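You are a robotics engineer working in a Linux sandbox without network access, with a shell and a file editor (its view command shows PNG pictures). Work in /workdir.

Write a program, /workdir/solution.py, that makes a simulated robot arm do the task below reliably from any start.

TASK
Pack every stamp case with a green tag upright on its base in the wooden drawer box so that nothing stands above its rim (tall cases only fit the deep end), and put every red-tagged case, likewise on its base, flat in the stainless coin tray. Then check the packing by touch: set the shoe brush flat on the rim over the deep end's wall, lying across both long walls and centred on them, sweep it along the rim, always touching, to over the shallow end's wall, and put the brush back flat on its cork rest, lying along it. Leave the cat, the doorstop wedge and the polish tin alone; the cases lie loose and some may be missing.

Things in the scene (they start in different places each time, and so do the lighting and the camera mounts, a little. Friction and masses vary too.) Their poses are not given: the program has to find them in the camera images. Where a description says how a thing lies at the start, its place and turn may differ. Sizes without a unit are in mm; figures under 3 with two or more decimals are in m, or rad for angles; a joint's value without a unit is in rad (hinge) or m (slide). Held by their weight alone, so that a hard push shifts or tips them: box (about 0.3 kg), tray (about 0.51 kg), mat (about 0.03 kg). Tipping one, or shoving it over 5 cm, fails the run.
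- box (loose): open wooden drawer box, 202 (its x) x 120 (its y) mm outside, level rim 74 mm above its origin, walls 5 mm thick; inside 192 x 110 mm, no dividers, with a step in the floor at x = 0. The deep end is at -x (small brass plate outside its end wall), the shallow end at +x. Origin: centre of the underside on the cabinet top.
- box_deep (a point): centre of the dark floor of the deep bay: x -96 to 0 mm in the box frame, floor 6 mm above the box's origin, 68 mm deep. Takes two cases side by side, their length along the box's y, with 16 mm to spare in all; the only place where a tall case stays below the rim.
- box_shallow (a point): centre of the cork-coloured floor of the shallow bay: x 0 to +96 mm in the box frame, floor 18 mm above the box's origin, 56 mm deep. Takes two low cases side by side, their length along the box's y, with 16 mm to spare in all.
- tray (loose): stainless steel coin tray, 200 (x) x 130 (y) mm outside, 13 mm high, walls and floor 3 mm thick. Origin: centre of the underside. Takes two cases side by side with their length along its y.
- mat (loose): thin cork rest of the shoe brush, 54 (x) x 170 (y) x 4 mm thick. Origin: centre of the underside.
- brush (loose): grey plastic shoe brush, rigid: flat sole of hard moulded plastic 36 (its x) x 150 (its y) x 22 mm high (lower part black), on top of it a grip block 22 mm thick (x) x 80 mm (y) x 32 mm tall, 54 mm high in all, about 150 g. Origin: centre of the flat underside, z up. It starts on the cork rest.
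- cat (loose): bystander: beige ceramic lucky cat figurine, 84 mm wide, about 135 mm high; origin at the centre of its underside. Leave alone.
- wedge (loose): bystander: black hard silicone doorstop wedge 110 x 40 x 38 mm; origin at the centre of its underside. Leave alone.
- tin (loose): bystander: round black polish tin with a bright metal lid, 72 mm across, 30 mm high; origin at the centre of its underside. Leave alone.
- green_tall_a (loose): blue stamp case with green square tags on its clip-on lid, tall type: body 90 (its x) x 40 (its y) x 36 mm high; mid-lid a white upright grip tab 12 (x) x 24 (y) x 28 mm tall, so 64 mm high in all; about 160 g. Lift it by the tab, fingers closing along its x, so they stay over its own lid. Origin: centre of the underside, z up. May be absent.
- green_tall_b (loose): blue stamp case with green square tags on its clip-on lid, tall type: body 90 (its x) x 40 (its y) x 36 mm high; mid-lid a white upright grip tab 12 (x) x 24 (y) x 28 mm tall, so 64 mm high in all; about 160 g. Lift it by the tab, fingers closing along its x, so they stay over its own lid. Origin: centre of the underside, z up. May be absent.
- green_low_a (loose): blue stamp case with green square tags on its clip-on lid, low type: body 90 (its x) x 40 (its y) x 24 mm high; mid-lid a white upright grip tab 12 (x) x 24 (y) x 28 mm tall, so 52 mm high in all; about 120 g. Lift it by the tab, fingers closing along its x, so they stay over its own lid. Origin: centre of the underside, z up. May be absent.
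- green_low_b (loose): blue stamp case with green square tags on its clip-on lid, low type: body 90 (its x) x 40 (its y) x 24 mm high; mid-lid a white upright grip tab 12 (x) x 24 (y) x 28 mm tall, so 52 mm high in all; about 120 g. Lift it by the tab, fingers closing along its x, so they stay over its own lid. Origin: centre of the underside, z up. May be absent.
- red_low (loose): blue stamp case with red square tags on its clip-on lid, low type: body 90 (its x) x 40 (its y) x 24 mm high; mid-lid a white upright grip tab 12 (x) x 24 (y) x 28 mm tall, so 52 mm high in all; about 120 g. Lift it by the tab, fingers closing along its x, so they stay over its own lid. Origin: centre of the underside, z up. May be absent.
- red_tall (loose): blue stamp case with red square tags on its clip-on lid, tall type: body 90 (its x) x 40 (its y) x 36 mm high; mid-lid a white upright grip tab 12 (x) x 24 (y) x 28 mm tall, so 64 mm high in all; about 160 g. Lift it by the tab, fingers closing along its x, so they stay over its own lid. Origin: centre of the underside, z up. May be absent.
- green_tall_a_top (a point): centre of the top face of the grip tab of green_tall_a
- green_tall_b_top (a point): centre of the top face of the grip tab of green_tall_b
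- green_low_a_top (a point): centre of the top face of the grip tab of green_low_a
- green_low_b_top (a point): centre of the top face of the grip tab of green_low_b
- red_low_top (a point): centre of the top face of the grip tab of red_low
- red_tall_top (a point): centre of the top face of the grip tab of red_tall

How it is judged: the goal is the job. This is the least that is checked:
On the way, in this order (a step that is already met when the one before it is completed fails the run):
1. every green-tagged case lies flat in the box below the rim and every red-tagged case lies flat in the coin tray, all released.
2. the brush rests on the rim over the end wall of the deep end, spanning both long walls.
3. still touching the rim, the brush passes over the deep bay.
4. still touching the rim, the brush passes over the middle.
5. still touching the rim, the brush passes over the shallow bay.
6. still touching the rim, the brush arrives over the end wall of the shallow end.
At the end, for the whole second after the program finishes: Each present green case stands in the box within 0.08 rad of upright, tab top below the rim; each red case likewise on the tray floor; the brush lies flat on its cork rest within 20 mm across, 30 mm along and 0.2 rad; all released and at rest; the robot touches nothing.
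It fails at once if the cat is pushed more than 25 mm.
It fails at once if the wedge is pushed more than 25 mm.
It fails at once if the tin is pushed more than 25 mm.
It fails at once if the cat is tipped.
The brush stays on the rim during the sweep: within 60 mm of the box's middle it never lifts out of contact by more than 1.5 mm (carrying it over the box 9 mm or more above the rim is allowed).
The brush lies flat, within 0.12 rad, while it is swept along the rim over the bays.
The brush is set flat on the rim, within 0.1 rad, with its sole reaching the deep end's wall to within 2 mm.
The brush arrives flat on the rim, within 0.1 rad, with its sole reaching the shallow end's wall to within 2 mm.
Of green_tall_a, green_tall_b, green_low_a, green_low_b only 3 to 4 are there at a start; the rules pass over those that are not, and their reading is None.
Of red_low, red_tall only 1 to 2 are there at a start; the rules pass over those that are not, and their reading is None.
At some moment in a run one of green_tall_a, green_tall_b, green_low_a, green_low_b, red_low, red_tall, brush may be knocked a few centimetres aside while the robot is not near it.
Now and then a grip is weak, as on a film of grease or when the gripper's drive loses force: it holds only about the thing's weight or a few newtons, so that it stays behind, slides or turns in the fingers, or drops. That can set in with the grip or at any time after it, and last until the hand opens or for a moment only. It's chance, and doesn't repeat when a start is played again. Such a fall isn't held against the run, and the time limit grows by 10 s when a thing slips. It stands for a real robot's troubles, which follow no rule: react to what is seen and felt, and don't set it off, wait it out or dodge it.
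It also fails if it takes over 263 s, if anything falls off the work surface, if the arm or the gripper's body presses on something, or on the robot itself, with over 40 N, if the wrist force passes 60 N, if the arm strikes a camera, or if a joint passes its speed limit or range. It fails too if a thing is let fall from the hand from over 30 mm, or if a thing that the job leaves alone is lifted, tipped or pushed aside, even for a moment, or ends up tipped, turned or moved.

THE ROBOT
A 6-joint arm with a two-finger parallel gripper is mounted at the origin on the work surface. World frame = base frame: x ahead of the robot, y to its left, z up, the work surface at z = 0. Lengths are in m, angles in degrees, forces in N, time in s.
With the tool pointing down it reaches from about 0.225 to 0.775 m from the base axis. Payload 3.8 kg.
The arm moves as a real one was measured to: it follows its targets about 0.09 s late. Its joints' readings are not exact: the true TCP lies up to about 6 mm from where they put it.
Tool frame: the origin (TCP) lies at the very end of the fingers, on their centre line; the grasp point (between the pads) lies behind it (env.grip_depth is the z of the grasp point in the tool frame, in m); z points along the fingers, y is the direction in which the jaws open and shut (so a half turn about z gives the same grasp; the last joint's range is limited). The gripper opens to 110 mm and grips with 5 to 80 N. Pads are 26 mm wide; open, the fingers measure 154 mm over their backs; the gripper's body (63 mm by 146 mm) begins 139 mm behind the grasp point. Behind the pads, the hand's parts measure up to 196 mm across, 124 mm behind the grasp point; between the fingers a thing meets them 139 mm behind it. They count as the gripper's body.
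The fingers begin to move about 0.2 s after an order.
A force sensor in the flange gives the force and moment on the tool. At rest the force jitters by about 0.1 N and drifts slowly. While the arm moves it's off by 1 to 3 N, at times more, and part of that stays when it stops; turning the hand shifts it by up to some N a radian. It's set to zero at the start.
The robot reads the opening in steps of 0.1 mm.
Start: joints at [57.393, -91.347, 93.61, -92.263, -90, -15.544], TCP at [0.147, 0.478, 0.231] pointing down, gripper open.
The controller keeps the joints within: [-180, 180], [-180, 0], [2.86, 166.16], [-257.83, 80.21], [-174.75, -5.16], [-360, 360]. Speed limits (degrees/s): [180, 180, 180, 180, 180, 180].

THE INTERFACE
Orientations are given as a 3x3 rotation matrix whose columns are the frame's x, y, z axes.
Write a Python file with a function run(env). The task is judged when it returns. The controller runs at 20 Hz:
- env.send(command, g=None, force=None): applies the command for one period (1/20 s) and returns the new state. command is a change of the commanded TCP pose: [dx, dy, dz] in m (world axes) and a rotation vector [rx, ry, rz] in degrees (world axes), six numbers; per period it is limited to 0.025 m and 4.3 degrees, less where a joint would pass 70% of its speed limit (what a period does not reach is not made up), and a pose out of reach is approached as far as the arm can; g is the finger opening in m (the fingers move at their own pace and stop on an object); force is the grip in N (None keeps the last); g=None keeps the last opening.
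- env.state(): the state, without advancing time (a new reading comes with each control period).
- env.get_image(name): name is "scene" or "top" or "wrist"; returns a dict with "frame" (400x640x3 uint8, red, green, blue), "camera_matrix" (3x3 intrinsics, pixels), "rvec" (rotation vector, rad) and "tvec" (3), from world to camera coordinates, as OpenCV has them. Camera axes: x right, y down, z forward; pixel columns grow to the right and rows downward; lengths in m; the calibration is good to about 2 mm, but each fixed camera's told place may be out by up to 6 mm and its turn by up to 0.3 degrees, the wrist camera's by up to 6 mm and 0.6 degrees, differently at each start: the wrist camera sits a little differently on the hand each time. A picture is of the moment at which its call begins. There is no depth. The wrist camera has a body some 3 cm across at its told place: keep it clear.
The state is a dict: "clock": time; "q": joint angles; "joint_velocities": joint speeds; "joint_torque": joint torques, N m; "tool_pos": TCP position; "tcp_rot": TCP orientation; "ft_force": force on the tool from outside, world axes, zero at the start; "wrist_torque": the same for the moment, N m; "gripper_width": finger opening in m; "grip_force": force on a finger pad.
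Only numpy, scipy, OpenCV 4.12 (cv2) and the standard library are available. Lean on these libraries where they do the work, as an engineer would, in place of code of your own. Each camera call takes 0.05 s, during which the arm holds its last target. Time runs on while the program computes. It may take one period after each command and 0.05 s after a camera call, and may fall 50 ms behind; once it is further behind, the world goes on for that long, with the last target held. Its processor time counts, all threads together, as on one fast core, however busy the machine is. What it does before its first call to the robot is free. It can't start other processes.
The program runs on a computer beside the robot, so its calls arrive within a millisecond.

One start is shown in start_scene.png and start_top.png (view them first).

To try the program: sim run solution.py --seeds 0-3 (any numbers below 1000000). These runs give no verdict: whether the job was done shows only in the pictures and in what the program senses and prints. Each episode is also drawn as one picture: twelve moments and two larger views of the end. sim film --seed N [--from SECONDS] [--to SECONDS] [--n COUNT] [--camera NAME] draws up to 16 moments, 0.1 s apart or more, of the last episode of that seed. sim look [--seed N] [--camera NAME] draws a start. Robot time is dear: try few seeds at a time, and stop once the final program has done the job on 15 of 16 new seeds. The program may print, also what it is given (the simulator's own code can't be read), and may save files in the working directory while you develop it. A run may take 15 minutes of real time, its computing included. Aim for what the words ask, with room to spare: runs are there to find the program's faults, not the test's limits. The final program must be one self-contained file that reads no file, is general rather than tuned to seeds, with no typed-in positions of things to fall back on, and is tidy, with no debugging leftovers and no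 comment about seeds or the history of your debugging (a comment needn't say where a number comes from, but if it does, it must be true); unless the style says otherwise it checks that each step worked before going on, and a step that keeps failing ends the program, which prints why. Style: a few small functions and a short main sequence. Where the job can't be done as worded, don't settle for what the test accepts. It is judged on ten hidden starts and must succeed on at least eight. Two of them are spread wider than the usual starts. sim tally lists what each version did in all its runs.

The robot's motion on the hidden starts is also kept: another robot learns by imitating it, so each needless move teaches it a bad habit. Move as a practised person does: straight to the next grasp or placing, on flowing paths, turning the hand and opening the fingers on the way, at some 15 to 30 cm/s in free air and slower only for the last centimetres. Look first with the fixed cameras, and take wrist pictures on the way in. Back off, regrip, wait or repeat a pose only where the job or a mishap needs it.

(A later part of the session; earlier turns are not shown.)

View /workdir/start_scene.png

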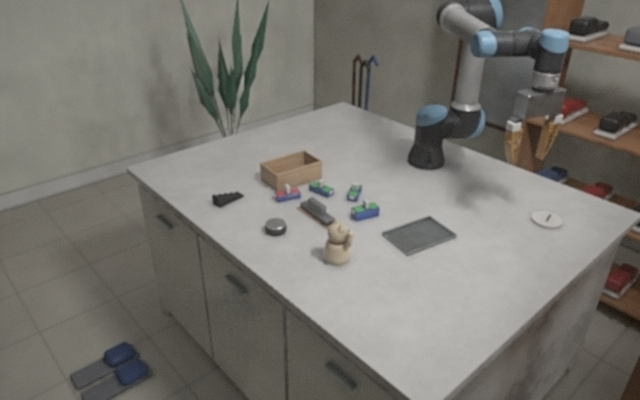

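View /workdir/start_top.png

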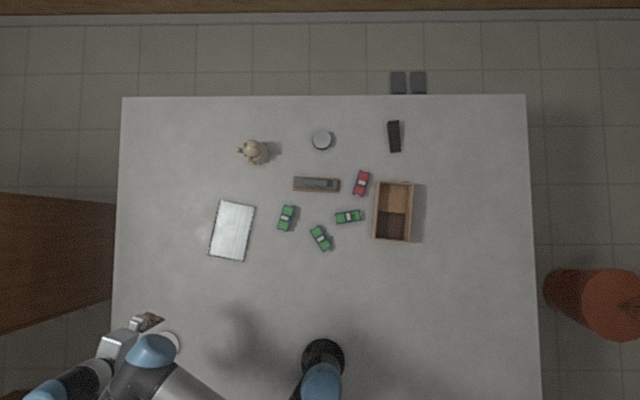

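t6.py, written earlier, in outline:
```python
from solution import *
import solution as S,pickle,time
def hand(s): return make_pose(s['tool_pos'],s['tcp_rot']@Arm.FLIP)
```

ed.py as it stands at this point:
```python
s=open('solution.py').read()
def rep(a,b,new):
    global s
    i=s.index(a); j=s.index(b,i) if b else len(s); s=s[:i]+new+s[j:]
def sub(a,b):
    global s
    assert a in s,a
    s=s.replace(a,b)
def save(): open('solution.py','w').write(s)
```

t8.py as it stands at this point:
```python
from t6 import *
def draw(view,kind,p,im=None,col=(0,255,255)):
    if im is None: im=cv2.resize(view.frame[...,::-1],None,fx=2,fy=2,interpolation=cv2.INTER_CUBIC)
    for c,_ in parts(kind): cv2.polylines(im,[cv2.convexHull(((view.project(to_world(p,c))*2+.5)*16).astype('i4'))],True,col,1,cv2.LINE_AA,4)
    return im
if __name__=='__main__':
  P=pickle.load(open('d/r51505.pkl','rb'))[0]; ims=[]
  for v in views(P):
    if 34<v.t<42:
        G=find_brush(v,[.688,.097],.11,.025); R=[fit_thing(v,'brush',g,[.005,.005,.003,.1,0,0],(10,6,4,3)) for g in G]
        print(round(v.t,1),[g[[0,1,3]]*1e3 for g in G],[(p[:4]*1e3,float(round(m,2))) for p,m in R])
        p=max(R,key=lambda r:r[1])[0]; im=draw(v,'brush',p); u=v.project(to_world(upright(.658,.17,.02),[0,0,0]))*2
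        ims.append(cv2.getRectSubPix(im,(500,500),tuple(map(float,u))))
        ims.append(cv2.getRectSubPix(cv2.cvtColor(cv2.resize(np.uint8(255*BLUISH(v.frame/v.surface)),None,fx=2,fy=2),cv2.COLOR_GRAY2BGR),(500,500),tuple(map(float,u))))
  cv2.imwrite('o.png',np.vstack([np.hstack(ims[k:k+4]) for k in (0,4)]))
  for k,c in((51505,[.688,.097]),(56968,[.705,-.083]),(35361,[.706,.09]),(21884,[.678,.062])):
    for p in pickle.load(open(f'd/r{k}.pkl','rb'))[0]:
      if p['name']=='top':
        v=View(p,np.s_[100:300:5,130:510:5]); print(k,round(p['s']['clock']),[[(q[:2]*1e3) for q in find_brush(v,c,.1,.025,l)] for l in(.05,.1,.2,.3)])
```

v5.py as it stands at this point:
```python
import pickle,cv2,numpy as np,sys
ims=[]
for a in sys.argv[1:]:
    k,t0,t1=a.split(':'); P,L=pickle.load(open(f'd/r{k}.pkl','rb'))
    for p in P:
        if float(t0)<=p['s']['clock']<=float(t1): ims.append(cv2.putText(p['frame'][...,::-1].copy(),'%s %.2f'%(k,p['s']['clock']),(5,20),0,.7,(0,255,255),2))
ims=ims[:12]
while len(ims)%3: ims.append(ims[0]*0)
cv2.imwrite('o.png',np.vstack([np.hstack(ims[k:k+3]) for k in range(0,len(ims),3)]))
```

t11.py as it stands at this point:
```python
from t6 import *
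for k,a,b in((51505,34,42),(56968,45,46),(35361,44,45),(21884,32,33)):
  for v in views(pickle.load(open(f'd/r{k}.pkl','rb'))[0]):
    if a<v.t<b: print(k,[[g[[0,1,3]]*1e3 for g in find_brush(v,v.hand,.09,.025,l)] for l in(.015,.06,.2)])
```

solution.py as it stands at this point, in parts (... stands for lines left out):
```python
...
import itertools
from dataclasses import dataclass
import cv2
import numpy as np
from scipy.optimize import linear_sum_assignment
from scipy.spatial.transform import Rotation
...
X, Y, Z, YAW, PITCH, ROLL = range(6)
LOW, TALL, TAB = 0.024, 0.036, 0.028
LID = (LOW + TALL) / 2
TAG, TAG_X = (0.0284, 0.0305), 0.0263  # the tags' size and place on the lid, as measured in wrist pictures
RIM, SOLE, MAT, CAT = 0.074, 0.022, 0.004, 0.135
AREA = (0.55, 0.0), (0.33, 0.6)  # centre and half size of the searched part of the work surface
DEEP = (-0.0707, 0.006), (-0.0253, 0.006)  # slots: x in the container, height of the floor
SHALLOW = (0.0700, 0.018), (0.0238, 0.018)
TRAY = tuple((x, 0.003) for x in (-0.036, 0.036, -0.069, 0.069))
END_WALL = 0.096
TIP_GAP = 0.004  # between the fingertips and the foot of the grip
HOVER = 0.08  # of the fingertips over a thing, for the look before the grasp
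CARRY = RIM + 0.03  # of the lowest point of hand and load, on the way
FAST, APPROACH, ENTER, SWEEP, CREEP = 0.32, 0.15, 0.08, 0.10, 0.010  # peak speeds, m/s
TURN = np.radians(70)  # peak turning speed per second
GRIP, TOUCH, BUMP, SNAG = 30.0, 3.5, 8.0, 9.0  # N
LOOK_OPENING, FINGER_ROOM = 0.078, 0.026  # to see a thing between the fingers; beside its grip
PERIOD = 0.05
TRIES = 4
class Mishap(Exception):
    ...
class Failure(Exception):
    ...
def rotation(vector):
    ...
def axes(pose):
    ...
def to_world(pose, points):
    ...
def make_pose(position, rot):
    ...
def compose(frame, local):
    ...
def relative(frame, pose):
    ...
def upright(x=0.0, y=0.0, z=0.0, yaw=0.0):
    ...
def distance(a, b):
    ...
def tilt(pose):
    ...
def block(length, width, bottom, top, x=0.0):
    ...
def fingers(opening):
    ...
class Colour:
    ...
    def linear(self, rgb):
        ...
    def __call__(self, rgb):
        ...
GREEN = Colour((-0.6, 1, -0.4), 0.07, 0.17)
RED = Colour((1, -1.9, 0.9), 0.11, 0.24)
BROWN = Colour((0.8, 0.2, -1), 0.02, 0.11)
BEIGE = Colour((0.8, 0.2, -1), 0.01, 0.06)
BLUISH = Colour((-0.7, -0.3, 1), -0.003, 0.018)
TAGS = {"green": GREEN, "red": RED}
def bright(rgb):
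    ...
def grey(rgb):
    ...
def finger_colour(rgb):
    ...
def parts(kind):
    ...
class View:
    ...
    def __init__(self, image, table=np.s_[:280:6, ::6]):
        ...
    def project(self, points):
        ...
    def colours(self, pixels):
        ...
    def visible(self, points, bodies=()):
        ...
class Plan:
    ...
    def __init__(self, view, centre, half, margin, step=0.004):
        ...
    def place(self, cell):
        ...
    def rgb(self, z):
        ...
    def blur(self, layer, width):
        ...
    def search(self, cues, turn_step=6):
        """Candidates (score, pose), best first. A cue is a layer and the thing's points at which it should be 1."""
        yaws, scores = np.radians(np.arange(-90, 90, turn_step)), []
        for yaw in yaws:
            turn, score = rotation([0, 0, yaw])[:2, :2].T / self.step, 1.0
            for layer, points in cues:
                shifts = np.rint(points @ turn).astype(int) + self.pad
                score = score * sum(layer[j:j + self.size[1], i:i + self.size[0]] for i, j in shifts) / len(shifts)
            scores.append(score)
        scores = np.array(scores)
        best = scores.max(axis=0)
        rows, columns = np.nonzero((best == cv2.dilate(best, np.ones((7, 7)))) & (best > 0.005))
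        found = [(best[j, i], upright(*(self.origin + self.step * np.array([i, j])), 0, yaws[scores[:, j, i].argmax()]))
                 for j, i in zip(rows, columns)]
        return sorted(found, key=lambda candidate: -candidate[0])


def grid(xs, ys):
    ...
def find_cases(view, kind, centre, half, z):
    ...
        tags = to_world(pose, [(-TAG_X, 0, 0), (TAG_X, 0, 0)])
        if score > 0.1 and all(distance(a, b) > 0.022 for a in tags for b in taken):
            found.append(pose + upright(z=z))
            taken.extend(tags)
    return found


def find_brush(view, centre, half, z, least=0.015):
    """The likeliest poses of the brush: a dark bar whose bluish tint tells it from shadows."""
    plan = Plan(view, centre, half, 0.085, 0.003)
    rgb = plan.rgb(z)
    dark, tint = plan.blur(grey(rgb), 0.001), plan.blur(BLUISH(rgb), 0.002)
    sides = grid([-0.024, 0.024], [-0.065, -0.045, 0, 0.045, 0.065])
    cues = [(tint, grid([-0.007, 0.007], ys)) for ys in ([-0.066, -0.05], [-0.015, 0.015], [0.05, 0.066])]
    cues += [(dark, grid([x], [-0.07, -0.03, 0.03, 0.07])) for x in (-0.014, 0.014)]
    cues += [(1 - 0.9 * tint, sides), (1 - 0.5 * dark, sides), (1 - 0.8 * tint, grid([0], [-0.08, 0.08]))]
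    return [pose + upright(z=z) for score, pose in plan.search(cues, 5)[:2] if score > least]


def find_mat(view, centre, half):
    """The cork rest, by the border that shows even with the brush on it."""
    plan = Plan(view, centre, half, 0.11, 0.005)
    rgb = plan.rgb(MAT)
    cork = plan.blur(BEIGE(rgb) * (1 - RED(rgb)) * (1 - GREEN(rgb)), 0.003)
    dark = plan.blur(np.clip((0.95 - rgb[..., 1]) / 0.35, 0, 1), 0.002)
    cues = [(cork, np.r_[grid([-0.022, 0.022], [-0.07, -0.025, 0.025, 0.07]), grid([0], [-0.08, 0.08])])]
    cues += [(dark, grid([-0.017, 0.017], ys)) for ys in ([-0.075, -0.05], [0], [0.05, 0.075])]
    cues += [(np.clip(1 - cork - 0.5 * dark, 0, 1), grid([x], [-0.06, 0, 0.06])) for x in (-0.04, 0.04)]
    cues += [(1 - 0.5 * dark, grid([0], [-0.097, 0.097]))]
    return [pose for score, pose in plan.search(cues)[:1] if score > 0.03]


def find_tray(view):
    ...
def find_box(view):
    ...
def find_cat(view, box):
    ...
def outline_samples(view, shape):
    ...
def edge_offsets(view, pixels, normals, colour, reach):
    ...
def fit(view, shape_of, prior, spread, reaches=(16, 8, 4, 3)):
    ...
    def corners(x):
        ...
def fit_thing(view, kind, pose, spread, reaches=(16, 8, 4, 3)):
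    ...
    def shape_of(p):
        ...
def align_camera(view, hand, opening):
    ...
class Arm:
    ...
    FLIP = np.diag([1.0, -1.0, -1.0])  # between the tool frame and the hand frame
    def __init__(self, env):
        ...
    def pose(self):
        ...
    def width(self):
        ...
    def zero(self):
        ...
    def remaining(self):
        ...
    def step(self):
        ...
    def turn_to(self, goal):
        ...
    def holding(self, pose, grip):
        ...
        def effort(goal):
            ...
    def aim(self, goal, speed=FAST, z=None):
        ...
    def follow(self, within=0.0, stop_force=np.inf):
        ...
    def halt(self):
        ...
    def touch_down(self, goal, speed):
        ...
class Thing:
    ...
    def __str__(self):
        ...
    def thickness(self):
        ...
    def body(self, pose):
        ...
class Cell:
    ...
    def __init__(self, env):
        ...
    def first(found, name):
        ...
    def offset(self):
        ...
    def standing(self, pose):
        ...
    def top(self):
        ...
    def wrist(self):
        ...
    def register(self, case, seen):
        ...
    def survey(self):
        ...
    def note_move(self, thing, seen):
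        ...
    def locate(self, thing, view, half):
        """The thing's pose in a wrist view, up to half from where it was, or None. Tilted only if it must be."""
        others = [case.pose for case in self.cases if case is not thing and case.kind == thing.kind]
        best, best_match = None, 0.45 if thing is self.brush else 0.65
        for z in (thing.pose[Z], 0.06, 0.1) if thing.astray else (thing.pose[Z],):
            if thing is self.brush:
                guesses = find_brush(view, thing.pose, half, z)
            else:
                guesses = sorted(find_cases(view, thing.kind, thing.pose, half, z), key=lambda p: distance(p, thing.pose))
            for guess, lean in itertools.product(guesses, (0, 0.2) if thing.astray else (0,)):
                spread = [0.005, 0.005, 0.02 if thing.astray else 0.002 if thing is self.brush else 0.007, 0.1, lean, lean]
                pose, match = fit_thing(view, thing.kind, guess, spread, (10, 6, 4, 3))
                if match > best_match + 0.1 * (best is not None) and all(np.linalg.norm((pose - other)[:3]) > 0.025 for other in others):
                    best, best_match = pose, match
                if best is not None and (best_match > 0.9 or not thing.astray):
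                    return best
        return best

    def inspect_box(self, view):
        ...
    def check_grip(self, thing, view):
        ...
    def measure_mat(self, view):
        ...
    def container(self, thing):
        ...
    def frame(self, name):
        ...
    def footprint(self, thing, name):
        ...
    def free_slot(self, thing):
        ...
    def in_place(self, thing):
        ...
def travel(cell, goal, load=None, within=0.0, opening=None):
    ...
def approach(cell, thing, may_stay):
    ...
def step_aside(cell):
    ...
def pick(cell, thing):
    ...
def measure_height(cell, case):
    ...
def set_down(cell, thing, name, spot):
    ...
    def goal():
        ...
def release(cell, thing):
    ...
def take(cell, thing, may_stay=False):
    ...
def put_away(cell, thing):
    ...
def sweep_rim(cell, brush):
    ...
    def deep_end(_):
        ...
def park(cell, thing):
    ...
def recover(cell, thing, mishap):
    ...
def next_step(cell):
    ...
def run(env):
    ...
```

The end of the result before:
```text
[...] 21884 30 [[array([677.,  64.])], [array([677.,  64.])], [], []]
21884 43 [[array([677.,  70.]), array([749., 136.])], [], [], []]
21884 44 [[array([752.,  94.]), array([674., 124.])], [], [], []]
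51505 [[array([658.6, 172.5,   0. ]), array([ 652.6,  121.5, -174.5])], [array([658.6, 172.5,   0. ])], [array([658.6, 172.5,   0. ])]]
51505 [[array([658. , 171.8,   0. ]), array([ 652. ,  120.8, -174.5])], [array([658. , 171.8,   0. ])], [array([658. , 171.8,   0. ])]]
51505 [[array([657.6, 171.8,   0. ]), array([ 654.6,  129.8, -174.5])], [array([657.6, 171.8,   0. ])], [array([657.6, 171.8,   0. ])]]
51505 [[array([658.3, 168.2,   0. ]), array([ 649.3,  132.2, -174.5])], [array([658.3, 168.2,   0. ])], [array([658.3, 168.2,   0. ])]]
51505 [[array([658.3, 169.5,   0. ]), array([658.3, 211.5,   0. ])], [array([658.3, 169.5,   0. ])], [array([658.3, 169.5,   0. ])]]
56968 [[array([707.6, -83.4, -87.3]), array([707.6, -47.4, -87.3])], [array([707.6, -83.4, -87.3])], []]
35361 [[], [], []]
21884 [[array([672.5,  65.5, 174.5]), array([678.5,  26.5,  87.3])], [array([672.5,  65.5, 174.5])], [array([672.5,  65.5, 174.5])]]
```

```bash
cd /workdir; cat > t12.py <<'E'
from t6 import *
np.set_printoptions(precision=3)
for v in views(pickle.load(open(f'd/r35361.pkl','rb'))[0]):
    if 44<v.t<45:
        print(v.surface); c=cv2.blur(v.frame/v.surface,(5,5)); sh=BLUISH.linear(c)/(c.sum(2)+.15); print(sh[180,240:380:6],sh[20:380:20,310],sh[30,::40])
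        cv2.imwrite('o.png',np.hstack([v.frame[...,::-1],cv2.cvtColor(np.uint8(255*BLUISH(v.frame/v.surface)),8)]))
E
python3 t12.py
```

View /workdir/o.png

```text
[144.365 143.5   143.5  ]
[-0.    -0.    -0.    -0.001 -0.001 -0.001 -0.018 -0.05   0.003  0.004  0.005  0.004  0.004  0.004  0.002 -0.083 -0.116 -0.06  -0.002 -0.001 -0.001 -0.    -0.    -0.   ] [ 0.001 -0.    -0.     0.001 -0.    -0.001 -0.009  0.003  0.004  0.004  0.004  0.004  0.003  0.003  0.003  0.002 -0.002 -0.001] [-0.004  0.    -0.    -0.    -0.    -0.001  0.001 -0.     0.     0.    -0.001 -0.001  0.    -0.     0.    -0.   ]
```

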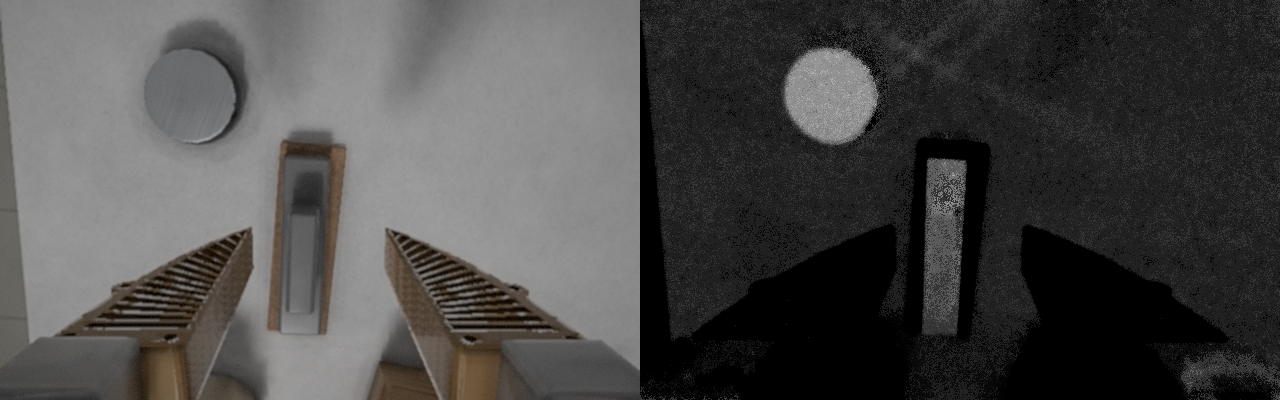

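```bash
cd /workdir; python3 - <<'E'
from ed import *
rep('def find_brush','def find_mat','''def find_brush(view, centre, half, z, least=0.005):
    """The likeliest poses of the brush: a grey bar with edges all round, whose tint, if any, tells it from shadows."""
    plan = Plan(view, centre, half, 0.085, 0.003)
    rgb = plan.rgb(z)
    dark, tint = plan.blur(grey(rgb), 0.001), plan.blur(BLUISH(rgb), 0.002)
    edge = np.clip(0.2 + cv2.morphologyEx(rgb, cv2.MORPH_GRADIENT, np.ones((3, 3))).sum(axis=2) / 0.3, 0, 1)
    around = np.r_[grid([-0.024, 0.024], [-0.06, 0, 0.06]), grid([0], [-0.08, 0.08])]
    cues = [(1 - 0.8 * tint, around), (1 - 0.7 * dark, around), (edge, grid([-0.008, 0.008], [-0.075, 0.075]))]
    for side in (-1, 1):
        cues += [(0.2 + 0.8 * tint, grid([-0.007, 0.007], side * np.array([0.03, 0.066]))),
                 (dark, grid([0.013 * side], [-0.069, -0.03, 0.03, 0.069])),
                 (edge, grid([0.018 * side], [-0.065, -0.03, 0, 0.03, 0.065]))]
    found = plan.search(cues, 5)[:3]
    return [pose + upright(z=z) for score, pose in found if score > max(least, found[0][0] / 2)]


''')
sub("(best > 0.005)","(best > 0.002)")
sub("if best is not None and (best_match > 0.9 or not thing.astray):","if best_match > (0.9 if thing.astray else 0.7):")
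save()
E
sed -i 's/(.015,.06,.2)/(.005,.02,.05,.1)/' t11.py; python3 t11.py;  python3 t8.py | grep -v '\[\[\], \[\], \[\], \[\]\]'
```

```text
51505 [[array([658.6, 175.5,   0. ])], [array([658.6, 175.5,   0. ])], [array([658.6, 175.5,   0. ])], [array([658.6, 175.5,   0. ])]]
51505 [[array([658. , 171.8,   0. ])], [array([658. , 171.8,   0. ])], [array([658. , 171.8,   0. ])], [array([658. , 171.8,   0. ])]]
51505 [[array([660.6, 171.8,   0. ])], [array([660.6, 171.8,   0. ])], [array([660.6, 171.8,   0. ])], [array([660.6, 171.8,   0. ])]]
51505 [[array([658.3, 171.2,   0. ])], [array([658.3, 171.2,   0. ])], [array([658.3, 171.2,   0. ])], [array([658.3, 171.2,   0. ])]]
51505 [[array([658.3, 172.5,   0. ])], [array([658.3, 172.5,   0. ])], [array([658.3, 172.5,   0. ])], [array([658.3, 172.5,   0. ])]]
56968 [[array([704.6, -83.4, -87.3])], [array([704.6, -83.4, -87.3])], [array([704.6, -83.4, -87.3])], [array([704.6, -83.4, -87.3])]]
35361 [[array([706. ,  89.3,   0. ]), array([709. ,  65.3,   0. ]), array([760. ,  -6.7, 959.9])], [array([706. ,  89.3,   0. ]), array([709. ,  65.3,   0. ]), array([760. ,  -6.7, 959.9])], [array([706. ,  89.3,   0. ]), array([709. ,  65.3,   0. ])], []]
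21884 [[array([675.5,  65.5,  87.3])], [array([675.5,  65.5,  87.3])], [array([675.5,  65.5,  87.3])], [array([675.5,  65.5,  87.3])]]
34.5 [array([659., 173.,   0.])] [(array([660.1, 173.4,  25.6, -14.7]), 0.68)]
35.0 [array([659., 173.,   0.])] [(array([660.3, 173.3,  25.3, -20.6]), 0.84)]
36.9 [array([659., 173.,   0.])] [(array([661.4, 170.7,  25. ,   5.2]), 0.76)]
41.3 [array([659., 170.,   0.])] [(array([659.2, 168.8,  26.1,  -2.8]), 0.89)]
41.8 [array([659., 170.,   0.])] [(array([659.1, 168.8,  26.4,  -1.4]), 0.65)]
51505 0 [[array([690.,  96.]), array([687.,  75.]), array([693., 129.])], [array([690.,  96.]), array([687.,  75.]), array([693., 129.])], [array([690.,  96.])], []]
51505 8 [[array([690.,  96.]), array([687.,  75.]), array([693., 126.])], [array([690.,  96.]), array([687.,  75.]), array([693., 126.])], [array([690.,  96.])], []]
51505 16 [[array([690.,  96.]), array([687.,  75.]), array([693., 129.])], [array([690.,  96.]), array([687.,  75.]), array([693., 129.])], [array([690.,  96.])], []]
51505 25 [[array([690.,  96.]), array([687.,  75.]), array([693., 126.])], [array([690.,  96.]), array([687.,  75.]), array([693., 126.])], [array([690.,  96.])], []]
51505 32 [[array([690.,  96.]), array([687.,  75.])], [array([690.,  96.]), array([687.,  75.])], [array([690.,  96.])], []]
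51505 39 [[array([657., 165.])], [array([657., 165.])], [array([657., 165.])], [array([657., 165.])]]
51505 53 [[array([765.,  96.]), array([720., 126.]), array([735., 126.])], [array([765.,  96.]), array([720., 126.]), array([735., 126.])], [], []]
51505 54 [[array([759., 138.]), array([633.,  99.]), array([711., 183.])], [array([759., 138.]), array([633.,  99.]), array([711., 183.])], [], []]
56968 0 [[array([701., -78.]), array([701., -63.]), array([659.,  15.])], [array([701., -78.])], [], []]
56968 9 [[array([662.,  15.]), array([701., -75.]), array([704., -90.])], [], [], []]
56968 15 [[array([659.,  15.]), array([704., -90.]), array([701., -75.])], [array([659.,  15.])], [], []]
56968 21 [[array([659.,  15.]), array([701., -84.]), array([689.,   0.])], [array([659.,  15.])], [], []]
56968 30 [[array([704., -87.])], [], [], []]
56968 37 [[array([701., -87.]), array([701., -63.])], [], [], []]
56968 42 [[array([698., -87.]), array([701., -63.])], [], [], []]
56968 57 [[array([644., -54.]), array([737., -51.]), array([704., -45.])], [], [], []]
56968 58 [[array([653., -57.]), array([638., -72.]), array([758., -57.])], [array([653., -57.])], [], []]
35361 0 [[array([612.,  35.]), array([612.,  47.]), array([612.,  20.])], [], [], []]
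35361 7 [[array([609.,  89.]), array([621.,  95.]), array([609., 119.])], [array([609.,  89.]), array([621.,  95.]), array([609., 119.])], [], []]
35361 54 [[array([612., 152.]), array([612., 116.]), array([630.,  74.])], [array([612., 152.]), array([612., 116.]), array([630.,  74.])], [], []]
35361 55 [[array([636., 119.]), array([618., 152.]), array([672.,  92.])], [array([636., 119.]), array([618., 152.]), array([672.,  92.])], [], []]
21884 0 [[array([674.,  67.]), array([674., 157.]), array([680., 133.])], [array([674.,  67.]), array([674., 157.]), array([680., 133.])], [array([674.,  67.]), array([674., 157.])], []]
21884 8 [[array([677.,  70.]), array([674., 154.]), array([680., 133.])], [array([677.,  70.]), array([674., 154.]), array([680., 133.])], [array([677.,  70.]), array([674., 154.])], []]
21884 15 [[array([677.,  67.]), array([674., 157.]), array([680., 133.])], [array([677.,  67.]), array([674., 157.]), array([680., 133.])], [array([677.,  67.])], []]
21884 23 [[array([674.,  67.]), array([680., 136.]), array([677., 154.])], [array([674.,  67.]), array([680., 136.]), array([677., 154.])], [], []]
21884 30 [[array([674.,  67.]), array([683.,  46.])], [array([674.,  67.]), array([683.,  46.])], [array([674.,  67.])], []]
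21884 43 [[array([719.,  97.]), array([623.,  52.]), array([689.,  49.])], [array([719.,  97.]), array([623.,  52.]), array([689.,  49.])], [], []]
21884 44 [[array([740., 100.]), array([713., 148.]), array([629.,  49.])], [array([740., 100.]), array([713., 148.]), array([629.,  49.])], [], []]
```

```bash
cd /workdir; cat solution.py hook.py > dev.py && sim run dev.py --seeds 1,3,4,5,6,7 > out.txt; grep -vE "seen (green|red)|in hand|printed|drawn" out.txt | cut -c1-190 | sed 's/box \[.*//' | awk '/picked/{printf "%s",$0;next} /touch/{printf "%s",$0;next} {print}'
```

```text
seed 1: ran (59.61 s, 0.16 s of it while the program computed)
  peaks (forces smoothed over 0.04 s; joint_speed as a share of its limit): {'wrist_N': 9.46, 'joint_speed': 0.44}
    4.1  picked lid 35.9 0.036 grip [0.1, 0.0, -3.5]    8.5  touch early 0.5 F 10.4    8.9  released [-70.7, -0.4, 40.5, -1571.6, 5.7, -4.0] 
    11.2  picked lid 23.6 0.024 grip [0.1, 0.0, -3.7]    14.5  touch early 1.3 F 4.4    14.9  released [69.9, -0.1, 41.1, 1571.4, 2.1, 3.5] 
    17.1  picked lid 36.5 0.036 grip [0.0, 0.0, -3.5]    21.0  touch early 1.3 F 3.5    21.4  released [-25.5, -0.0, 40.8, 1570.4, 6.2, 7.1] 
    25.1  picked lid 24.8 0.024 grip [0.0, 0.0, -3.7]    29.8  touch early 0.9 F 5.0    30.2  released [23.7, -0.1, 40.7, 1570.8, 3.5, 7.4] 
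    34.0  picked lid 25.6 0.024 grip [0.2, 0.0, -4.5]    36.7  touch early 2.8 F 4.6    37.1  released [-36.4, 0.0, 28.9, 1571.8, -3.1, 2.3] 
    39.5  picked lid 36.5 0.036 grip [-0.1, 0.0, -3.8]    42.4  touch early 2.3 F 5.9    42.8  released [35.8, 0.1, 41.2, -1568.9, -3.6, -2.8] 
    45.6 seen brush [705.7, -86.3, 25.8, -68.8, 0.0, 0.0]
    46.8  picked lid 25.8 0.022 grip [0.1, 0.0, -4.3]    The green case has moved by 4 mm in the box.
    The green case has moved by 18 mm in the box.
    The green case has moved by 4 mm in the box.
    51.0  touch early -4.2 F 8.0    54.0 sweep F [5.0, 3.0, 4.0, 4.0, 4.0, 5.0, 6.0, 6.0, 7.0, 9.0, 7.0, 7.0] z [98.9, 98.9, 99.0, 99.2, 99.5] Fh 2.6 mat [704.6, -82.6, 1.4, -39.0]
    57.3  touch early -2.2 F 6.1    57.7  released [0.2, -0.3, 26.3, -2.0, -2.1, -18.2] 
    Done: 6 cases packed, the rim swept and the brush put back.
    log 56968
seed 3: ran (52.31 s, 0.16 s of it while the program computed)
  peaks (forces smoothed over 0.04 s; joint_speed as a share of its limit): {'wrist_N': 9.09, 'joint_speed': 0.5}
    4.0  picked lid 24.2 0.024 grip [0.1, 0.0, -3.7]    At 4.3 s, green case: it slipped out of the fingers.
    6.7  picked lid 22.8 0.024 grip [0.0, 0.0, -4.1]    11.1  touch early 1.7 F 6.2    11.5  released [69.9, -0.2, 40.2, -1574.8, 9.1, -5.7] 
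    14.2  picked lid 36.2 0.036 grip [-0.1, 0.0, -3.6]    18.6  touch early 1.0 F 9.1    19.0  released [-70.8, -0.3, 39.5, 1568.0, -6.2, 9.9] 
    22.8  picked lid 24.6 0.024 grip [0.0, 0.0, -3.4]    27.6  touch early 1.3 F 6.3    28.0  released [23.8, -0.2, 40.5, -1571.7, 8.0, -0.8] 
    31.0  picked lid 26.2 0.024 grip [-0.1, 0.0, -4.0]    34.8  touch early 1.5 F 10.0    The brush has moved by 79 mm.
    35.2  released [-36.1, 0.0, 28.3, 1567.8, -8.0, 12.3] 
    37.3 seen brush [659.4, 172.3, 26.7, -0.8, 0.0, 0.0]
    38.4  picked lid 26.7 0.022 grip [0.0, 0.0, -4.0]    The green case has moved by 4 mm in the box.
    The green case has moved by 4 mm in the box.
    43.0  touch early -3.3 F 6.1    46.1 sweep F [5.0, 3.0, 4.0, 3.0, 5.0, 6.0, 6.0, 7.0, 6.0, 8.0, 8.0, 8.0] z [99.7, 99.7, 99.9, 100.2, 100.6] Fh 2.1 mat [688.3, 99.1, -0.8, -6.2]
    50.0  touch early -3.6 F 7.5    50.4  released [1.0, 0.3, 28.2, -3.1, 7.7, -18.5] 
    Done: 4 cases packed, the rim swept and the brush put back.
    log 51505
seed 4: ran (59.56 s, 0.26 s of it while the program computed)
  peaks (forces smoothed over 0.04 s; joint_speed as a share of its limit): {'wrist_N': 11.62, 'joint_speed': 0.53}
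    3.4  picked lid 23.6 0.024 grip [-0.1, 0.0, -3.9]    7.0  touch early 2.0 F 7.6    7.4  released [70.2, 0.0, 41.6, 1572.4, -3.7, -9.0] 
    10.2  picked lid 24.2 0.024 grip [-0.0, 0.0, -4.0]    13.8  touch early 1.3 F 6.0    14.2  released [23.9, -0.0, 41.8, 1574.6, -10.2, -3.2] 
    17.5  picked lid 35.8 0.036 grip [-0.3, 0.0, -3.5]    22.1  touch early 1.4 F 7.4    22.5  released [-70.4, 0.1, 40.9, 1572.6, 0.7, -10.3] 
    26.2  picked lid 36.0 0.036 grip [-0.0, 0.0, -3.9]    31.2  touch early 1.3 F 4.2    31.6  released [-25.2, 0.2, 41.0, -1573.4, -4.7, 11.2] 
    34.6  picked lid 37.3 0.036 grip [-0.2, 0.0, -3.6]    38.0  touch early 2.4 F 7.1    38.4  released [-35.5, -0.3, 40.6, 1570.6, -6.7, 0.8] 
    41.3  picked lid 25.7 0.024 grip [0.0, 0.0, -4.5]    44.3  touch early 2.9 F 7.4    44.7  released [36.5, -0.1, 29.0, 1570.8, 1.9, 0.1] 
    47.3 seen brush [670.6, 109.0, 24.5, 21.1, 0.0, 0.0]
    48.5  picked lid 24.5 0.022 grip [-0.0, 0.0, -4.6]    51.6  touch early -3.3 F 4.1    54.6 sweep F [2.0, 3.0, 3.0, 3.0, 4.0, 4.0, 5.0, 5.0, 4.0, 5.0, 5.0, 6.0] z [100.5, 100.4, 100.6, 100.6, 100.7] Fh 2.1 mat [669.3, 102.1, -0.6, -9.7]
    57.2  touch early -0.7 F 5.6    57.6  released [0.2, -0.1, 29.6, 8.6, -7.8, 47.4] 
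    Done: 6 cases packed, the rim swept and the brush put back.
    log 50385
seed 5: ran (59.69 s, 0.09 s of it while the program computed)
  peaks (forces smoothed over 0.04 s; joint_speed as a share of its limit): {'wrist_N': 9.51, 'joint_speed': 0.54}
    3.7  picked lid 23.7 0.024 grip [0.2, 0.0, -3.9]    8.3  touch early 1.3 F 8.0    8.7  released [70.1, -0.1, 40.8, -1572.4, 1.3, -10.0] 
    11.1  picked lid 35.5 0.036 grip [-0.3, 0.0, -3.5]    14.9  touch early 1.2 F 3.7    15.3  released [-70.9, 0.1, 40.3, 1570.5, 9.8, 9.8] 
    18.5  picked lid 24.7 0.024 grip [-0.1, 0.0, -3.7]    22.5  touch early 1.4 F 10.3    22.9  released [23.8, -0.1, 40.5, 1568.1, -3.3, 10.2] 
    25.9  picked lid 36.4 0.036 grip [-0.2, 0.0, -3.5]    30.4  touch early 0.8 F 7.7    30.8  released [-25.2, -0.1, 40.2, 1570.5, 8.0, 4.9] 
    33.9  picked lid 24.6 0.024 grip [-0.0, 0.0, -3.9]    37.4  touch early 1.8 F 7.9    37.8  released [-35.3, -0.0, 27.7, 1570.4, -4.5, -0.2] 
    40.1  picked lid 36.3 0.036 grip [-0.3, 0.0, -3.5]    42.6  touch early 1.5 F 10.6    43.0  released [36.4, 0.2, 40.3, 1570.6, 4.2, -9.5] 
    44.8 seen brush [665.8, 105.8, 27.4, -17.0, 0.0, 0.0]
    46.0  picked lid 27.4 0.022 grip [0.0, 0.0, -4.0]    50.4  touch early -2.1 F 4.3    53.4 sweep F [1.0, 0.0, 3.0, 4.0, 2.0, 3.0, 4.0, 4.0, 5.0, 5.0, 5.0, 6.0] z [99.8, 99.6, 99.5, 99.5, 99.6] Fh 2.6 mat [664.1, 99.4, 1.2, -8.8]
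    57.5  touch early -2.1 F 3.5    The red case has moved by 21 mm.
    57.9  released [0.2, -1.9, 24.5, -0.2, 0.7, 24.7] 
    Done: 6 cases packed, the rim swept and the brush put back.
    log 33401
seed 6: ran (59.09 s, 0.19 s of it while the program computed)
  peaks (forces smoothed over 0.04 s; joint_speed as a share of its limit): {'wrist_N': 10.08, 'joint_speed': 0.46}
    3.5  picked lid 35.5 0.036 grip [-0.0, 0.0, -3.5]    6.9  touch early 1.0 F 10.5    7.3  released [-70.6, 0.0, 41.1, 1571.4, -3.3, -3.6] 
    9.6  picked lid 24.0 0.024 grip [0.0, 0.0, -3.8]    13.0  touch early 1.4 F 6.8    13.4  released [70.0, 0.0, 41.6, 1572.2, -2.3, 0.1] 
    16.3  picked lid 35.3 0.036 grip [-0.2, 0.0, -3.5]    20.5  touch early 1.3 F 7.9    20.9  released [-25.3, 0.2, 40.6, -1568.9, -9.8, 5.4] 
    24.2  picked lid 25.7 0.024 grip [0.0, 0.0, -4.0]    28.5  touch early 1.3 F 4.8    28.9  released [23.7, 0.1, 40.8, -1569.6, -4.0, 3.0] 
    31.3  picked lid 37.6 0.036 grip [0.0, 0.0, -4.1]    34.3  touch early 2.5 F 8.6    The green case has moved by 20 mm.
    34.7  released [-36.3, -0.1, 40.6, -1570.0, -6.0, 7.4] 
    39.5 seen brush [576.8, 17.8, 26.1, -157.4, 0.0, 0.0]
    40.6  picked lid 26.1 0.022 grip [-0.0, 0.0, -4.0]    At 42.4 s, brush: the wrist camera does not find the box.
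    At 42.5 s, brush: the wrist camera does not find the box.
    46.2  touch early -1.3 F 4.2    46.6  released [-0.5, -0.2, 29.0, 5.9, -1.2, -25.6] 
    47.0 seen brush [573.1, 13.1, 27.0, -110.6, 0.0, 0.0]
    48.2  picked lid 27.0 0.022 grip [-0.0, 0.0, -4.0]    At 50.0 s, brush: the wrist camera does not find the box.
    At 50.1 s, brush: the wrist camera does not find the box.
    53.8  touch early -1.8 F 4.2    54.2  released [-0.4, -0.3, 29.1, 5.1, -2.4, -22.1] 
    54.6 seen brush [573.1, 12.9, 26.6, -109.0, 0.0, 0.0]
    55.8  picked lid 26.6 0.022 grip [0.0, 0.0, -4.0]    At 57.6 s, brush: the wrist camera does not find the box.
    Stopped: the brush went wrong 5 times.
    log 31586
seed 7: ran (38.17 s, 0.07 s of it while the program computed)
  peaks (forces smoothed over 0.04 s; joint_speed as a share of its limit): {'wrist_N': 5.74, 'joint_speed': 0.52}
    3.5  picked lid 24.2 0.024 grip [-0.1, 0.0, -3.7]    8.2  touch early 1.8 F 4.4    8.6  released [70.0, -0.1, 41.8, 1571.8, -3.6, -11.7] 
    11.6  picked lid 36.1 0.036 grip [0.0, 0.0, -3.4]    15.8  touch early 1.2 F 3.7    16.2  released [-70.6, -0.1, 41.1, -1569.6, -2.4, 12.7] 
    19.9  picked lid 36.6 0.036 grip [-0.0, 0.0, -3.5]    At 21.9 s, green case: there is no free place for it.
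    At 21.9 s, green case: there is no free place for it.
    25.9  touch early 0.3 F 7.5    26.3  released [-6.9, 416.3, 34.3, -407.0, -2.7, -8.4] 
    27.9  picked lid 36.9 0.036 grip [-0.0, 0.0, -4.0]    At 27.9 s, green case: there is no free place for it.
    At 27.9 s, green case: there is no free place for it.
    30.6  touch early 0.8 F 5.8    The green case has moved by 36 mm.
    31.0  released [-6.9, 416.2, 34.0, -407.9, 3.5, 0.1] 
    36.8  picked lid 36.0 0.036 grip [-0.0, 0.0, -4.0]    At 36.8 s, green case: there is no free place for it.
    Stopped: the green case went wrong 5 times.
    log 19282
6 run
```

```bash
cd /workdir; python3 v5.py 31586:34.3:34.5 31586:36:42.6 19282:15.9:16.3 19282:21:22 19282:30.6:34; grep -A30 "seed 7" out.txt | head -22;  python3 - <<'E'
import pickle,numpy as np
for k,t in((33401,50.4),(50385,51.6)):
    P,L=pickle.load(open(f'd/r{k}.pkl','rb'))
    print(np.round([l[0]['ft_force'][2] for l in L if t-1.8<l[0]['clock']<t+1.2],1),np.round([l[0]['tool_pos'][2]*1e3 for l in L if t-1<l[0]['clock']<t+1.2],1))
E
```

View /workdir/o.png

```text
seed 7: ran (38.17 s, 0.07 s of it while the program computed)
  peaks (forces smoothed over 0.04 s; joint_speed as a share of its limit): {'wrist_N': 5.74, 'joint_speed': 0.52}
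  printed:
    2.2 seen green [508.1, 185.1, 23.8, 608.6, 0.0, 0.0]
    3.5  picked lid 24.2 0.024 grip [-0.1, 0.0, -3.7]
    6.3  in hand [-0.4, 0.0, -3.1, 1575.0, 0.0, 0.0]
    8.2  touch early 1.8 F 4.4
    8.6  released [70.0, -0.1, 41.8, 1571.8, -3.6, -11.7] box [580.8, -291.8, 2.1, 6183.2]
    10.5 seen green [504.5, 52.3, 35.5, -1312.6, 0.0, 0.0]
    11.6  picked lid 36.1 0.036 grip [0.0, 0.0, -3.4]
    13.7  in hand [-0.1, -0.1, -2.7, -1569.8, -0.0, -0.0]
    15.8  touch early 1.2 F 3.7
    16.2  released [-70.6, -0.1, 41.1, -1569.6, -2.4, 12.7] box [581.5, -291.4, 2.0, 6181.4]
    18.8 seen green [612.9, 123.2, 36.1, -506.0, 0.0, 0.0]
    19.9  picked lid 36.6 0.036 grip [-0.0, 0.0, -3.5]
    At 21.9 s, green case: there is no free place for it.
    At 21.9 s, green case: there is no free place for it.
    25.9  touch early 0.3 F 7.5
    26.3  released [-6.9, 416.3, 34.3, -407.0, -2.7, -8.4] box [577.8, -291.7, 2.9, 6182.0]
    26.7 seen green [613.1, 123.2, 36.9, -507.3, 0.0, 0.0]
    27.9  picked lid 36.9 0.036 grip [-0.0, 0.0, -4.0]
    At 27.9 s, green case: there is no free place for it.
[-1.7 -0.6 -1.5 -0.5 -2.2 -1.5 -1.6 -1.7 -1.5 -1.3 -0.6 -1.7 -0.9 -0.5
 -0.3 -0.1 -0.6 -0.7 -0.8 -0.5 -0.1 -0.  -0.6 -0.5  0.1  0.2 -0.3 -0.4
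 -0.7 -0.4 -0.3 -0.4  1.7  2.7  2.1 -0.4 -0.7 -0.7 -0.8 -1.5 -1.1  0.4
  0.9  1.1  1.2  1.4  1.5  1.4  2.5  1.9  2.4  2.1  1.7  1.5  1.2  0.9
  1.8  2.1] [128.5 126.5 123.7 120.3 116.7 113.1 110.  107.7 106.1 105.1 104.4 103.9
 103.4 102.9 102.4 101.9 101.4 100.9 100.5 100.1  99.7  99.8  99.9  99.9
  99.9  99.8  99.7  99.7  99.7  99.7  99.7  99.6  99.6  99.6  99.6  99.6
  99.6  99.6  99.6  99.6  99.6  99.5  99.5  99.5]
[-1.6 -1.8 -2.  -1.7 -1.7 -3.2 -2.  -2.4 -2.1 -2.7 -2.5 -1.7 -0.8 -1.2
 -2.2 -1.8 -1.8 -1.8 -2.4 -2.8 -2.3 -2.1 -1.8 -1.8 -2.  -1.8 -2.1 -1.8
 -1.3 -0.8 -1.3 -0.9 -1.2  2.   2.4 -0.3 -1.3 -0.7  0.1  0.5  0.9  0.3
  0.5  1.   1.4  1.4  1.4  2.3  1.7  1.9  1.3  1.2  2.   2.2  2.1  2.4
  2.4  2.9] [124.5 121.3 117.9 114.5 111.6 109.3 107.7 106.7 106.1 105.6 105.1 104.6
 104.1 103.6 103.1 102.6 102.1 101.7 101.2 100.7 100.4 100.5 100.5 100.5
 100.5 100.5 100.5 100.5 100.5 100.5 100.5 100.5 100.5 100.5 100.5 100.4
 100.4 100.4 100.5 100.5 100.5 100.5 100.5 100.5]
```

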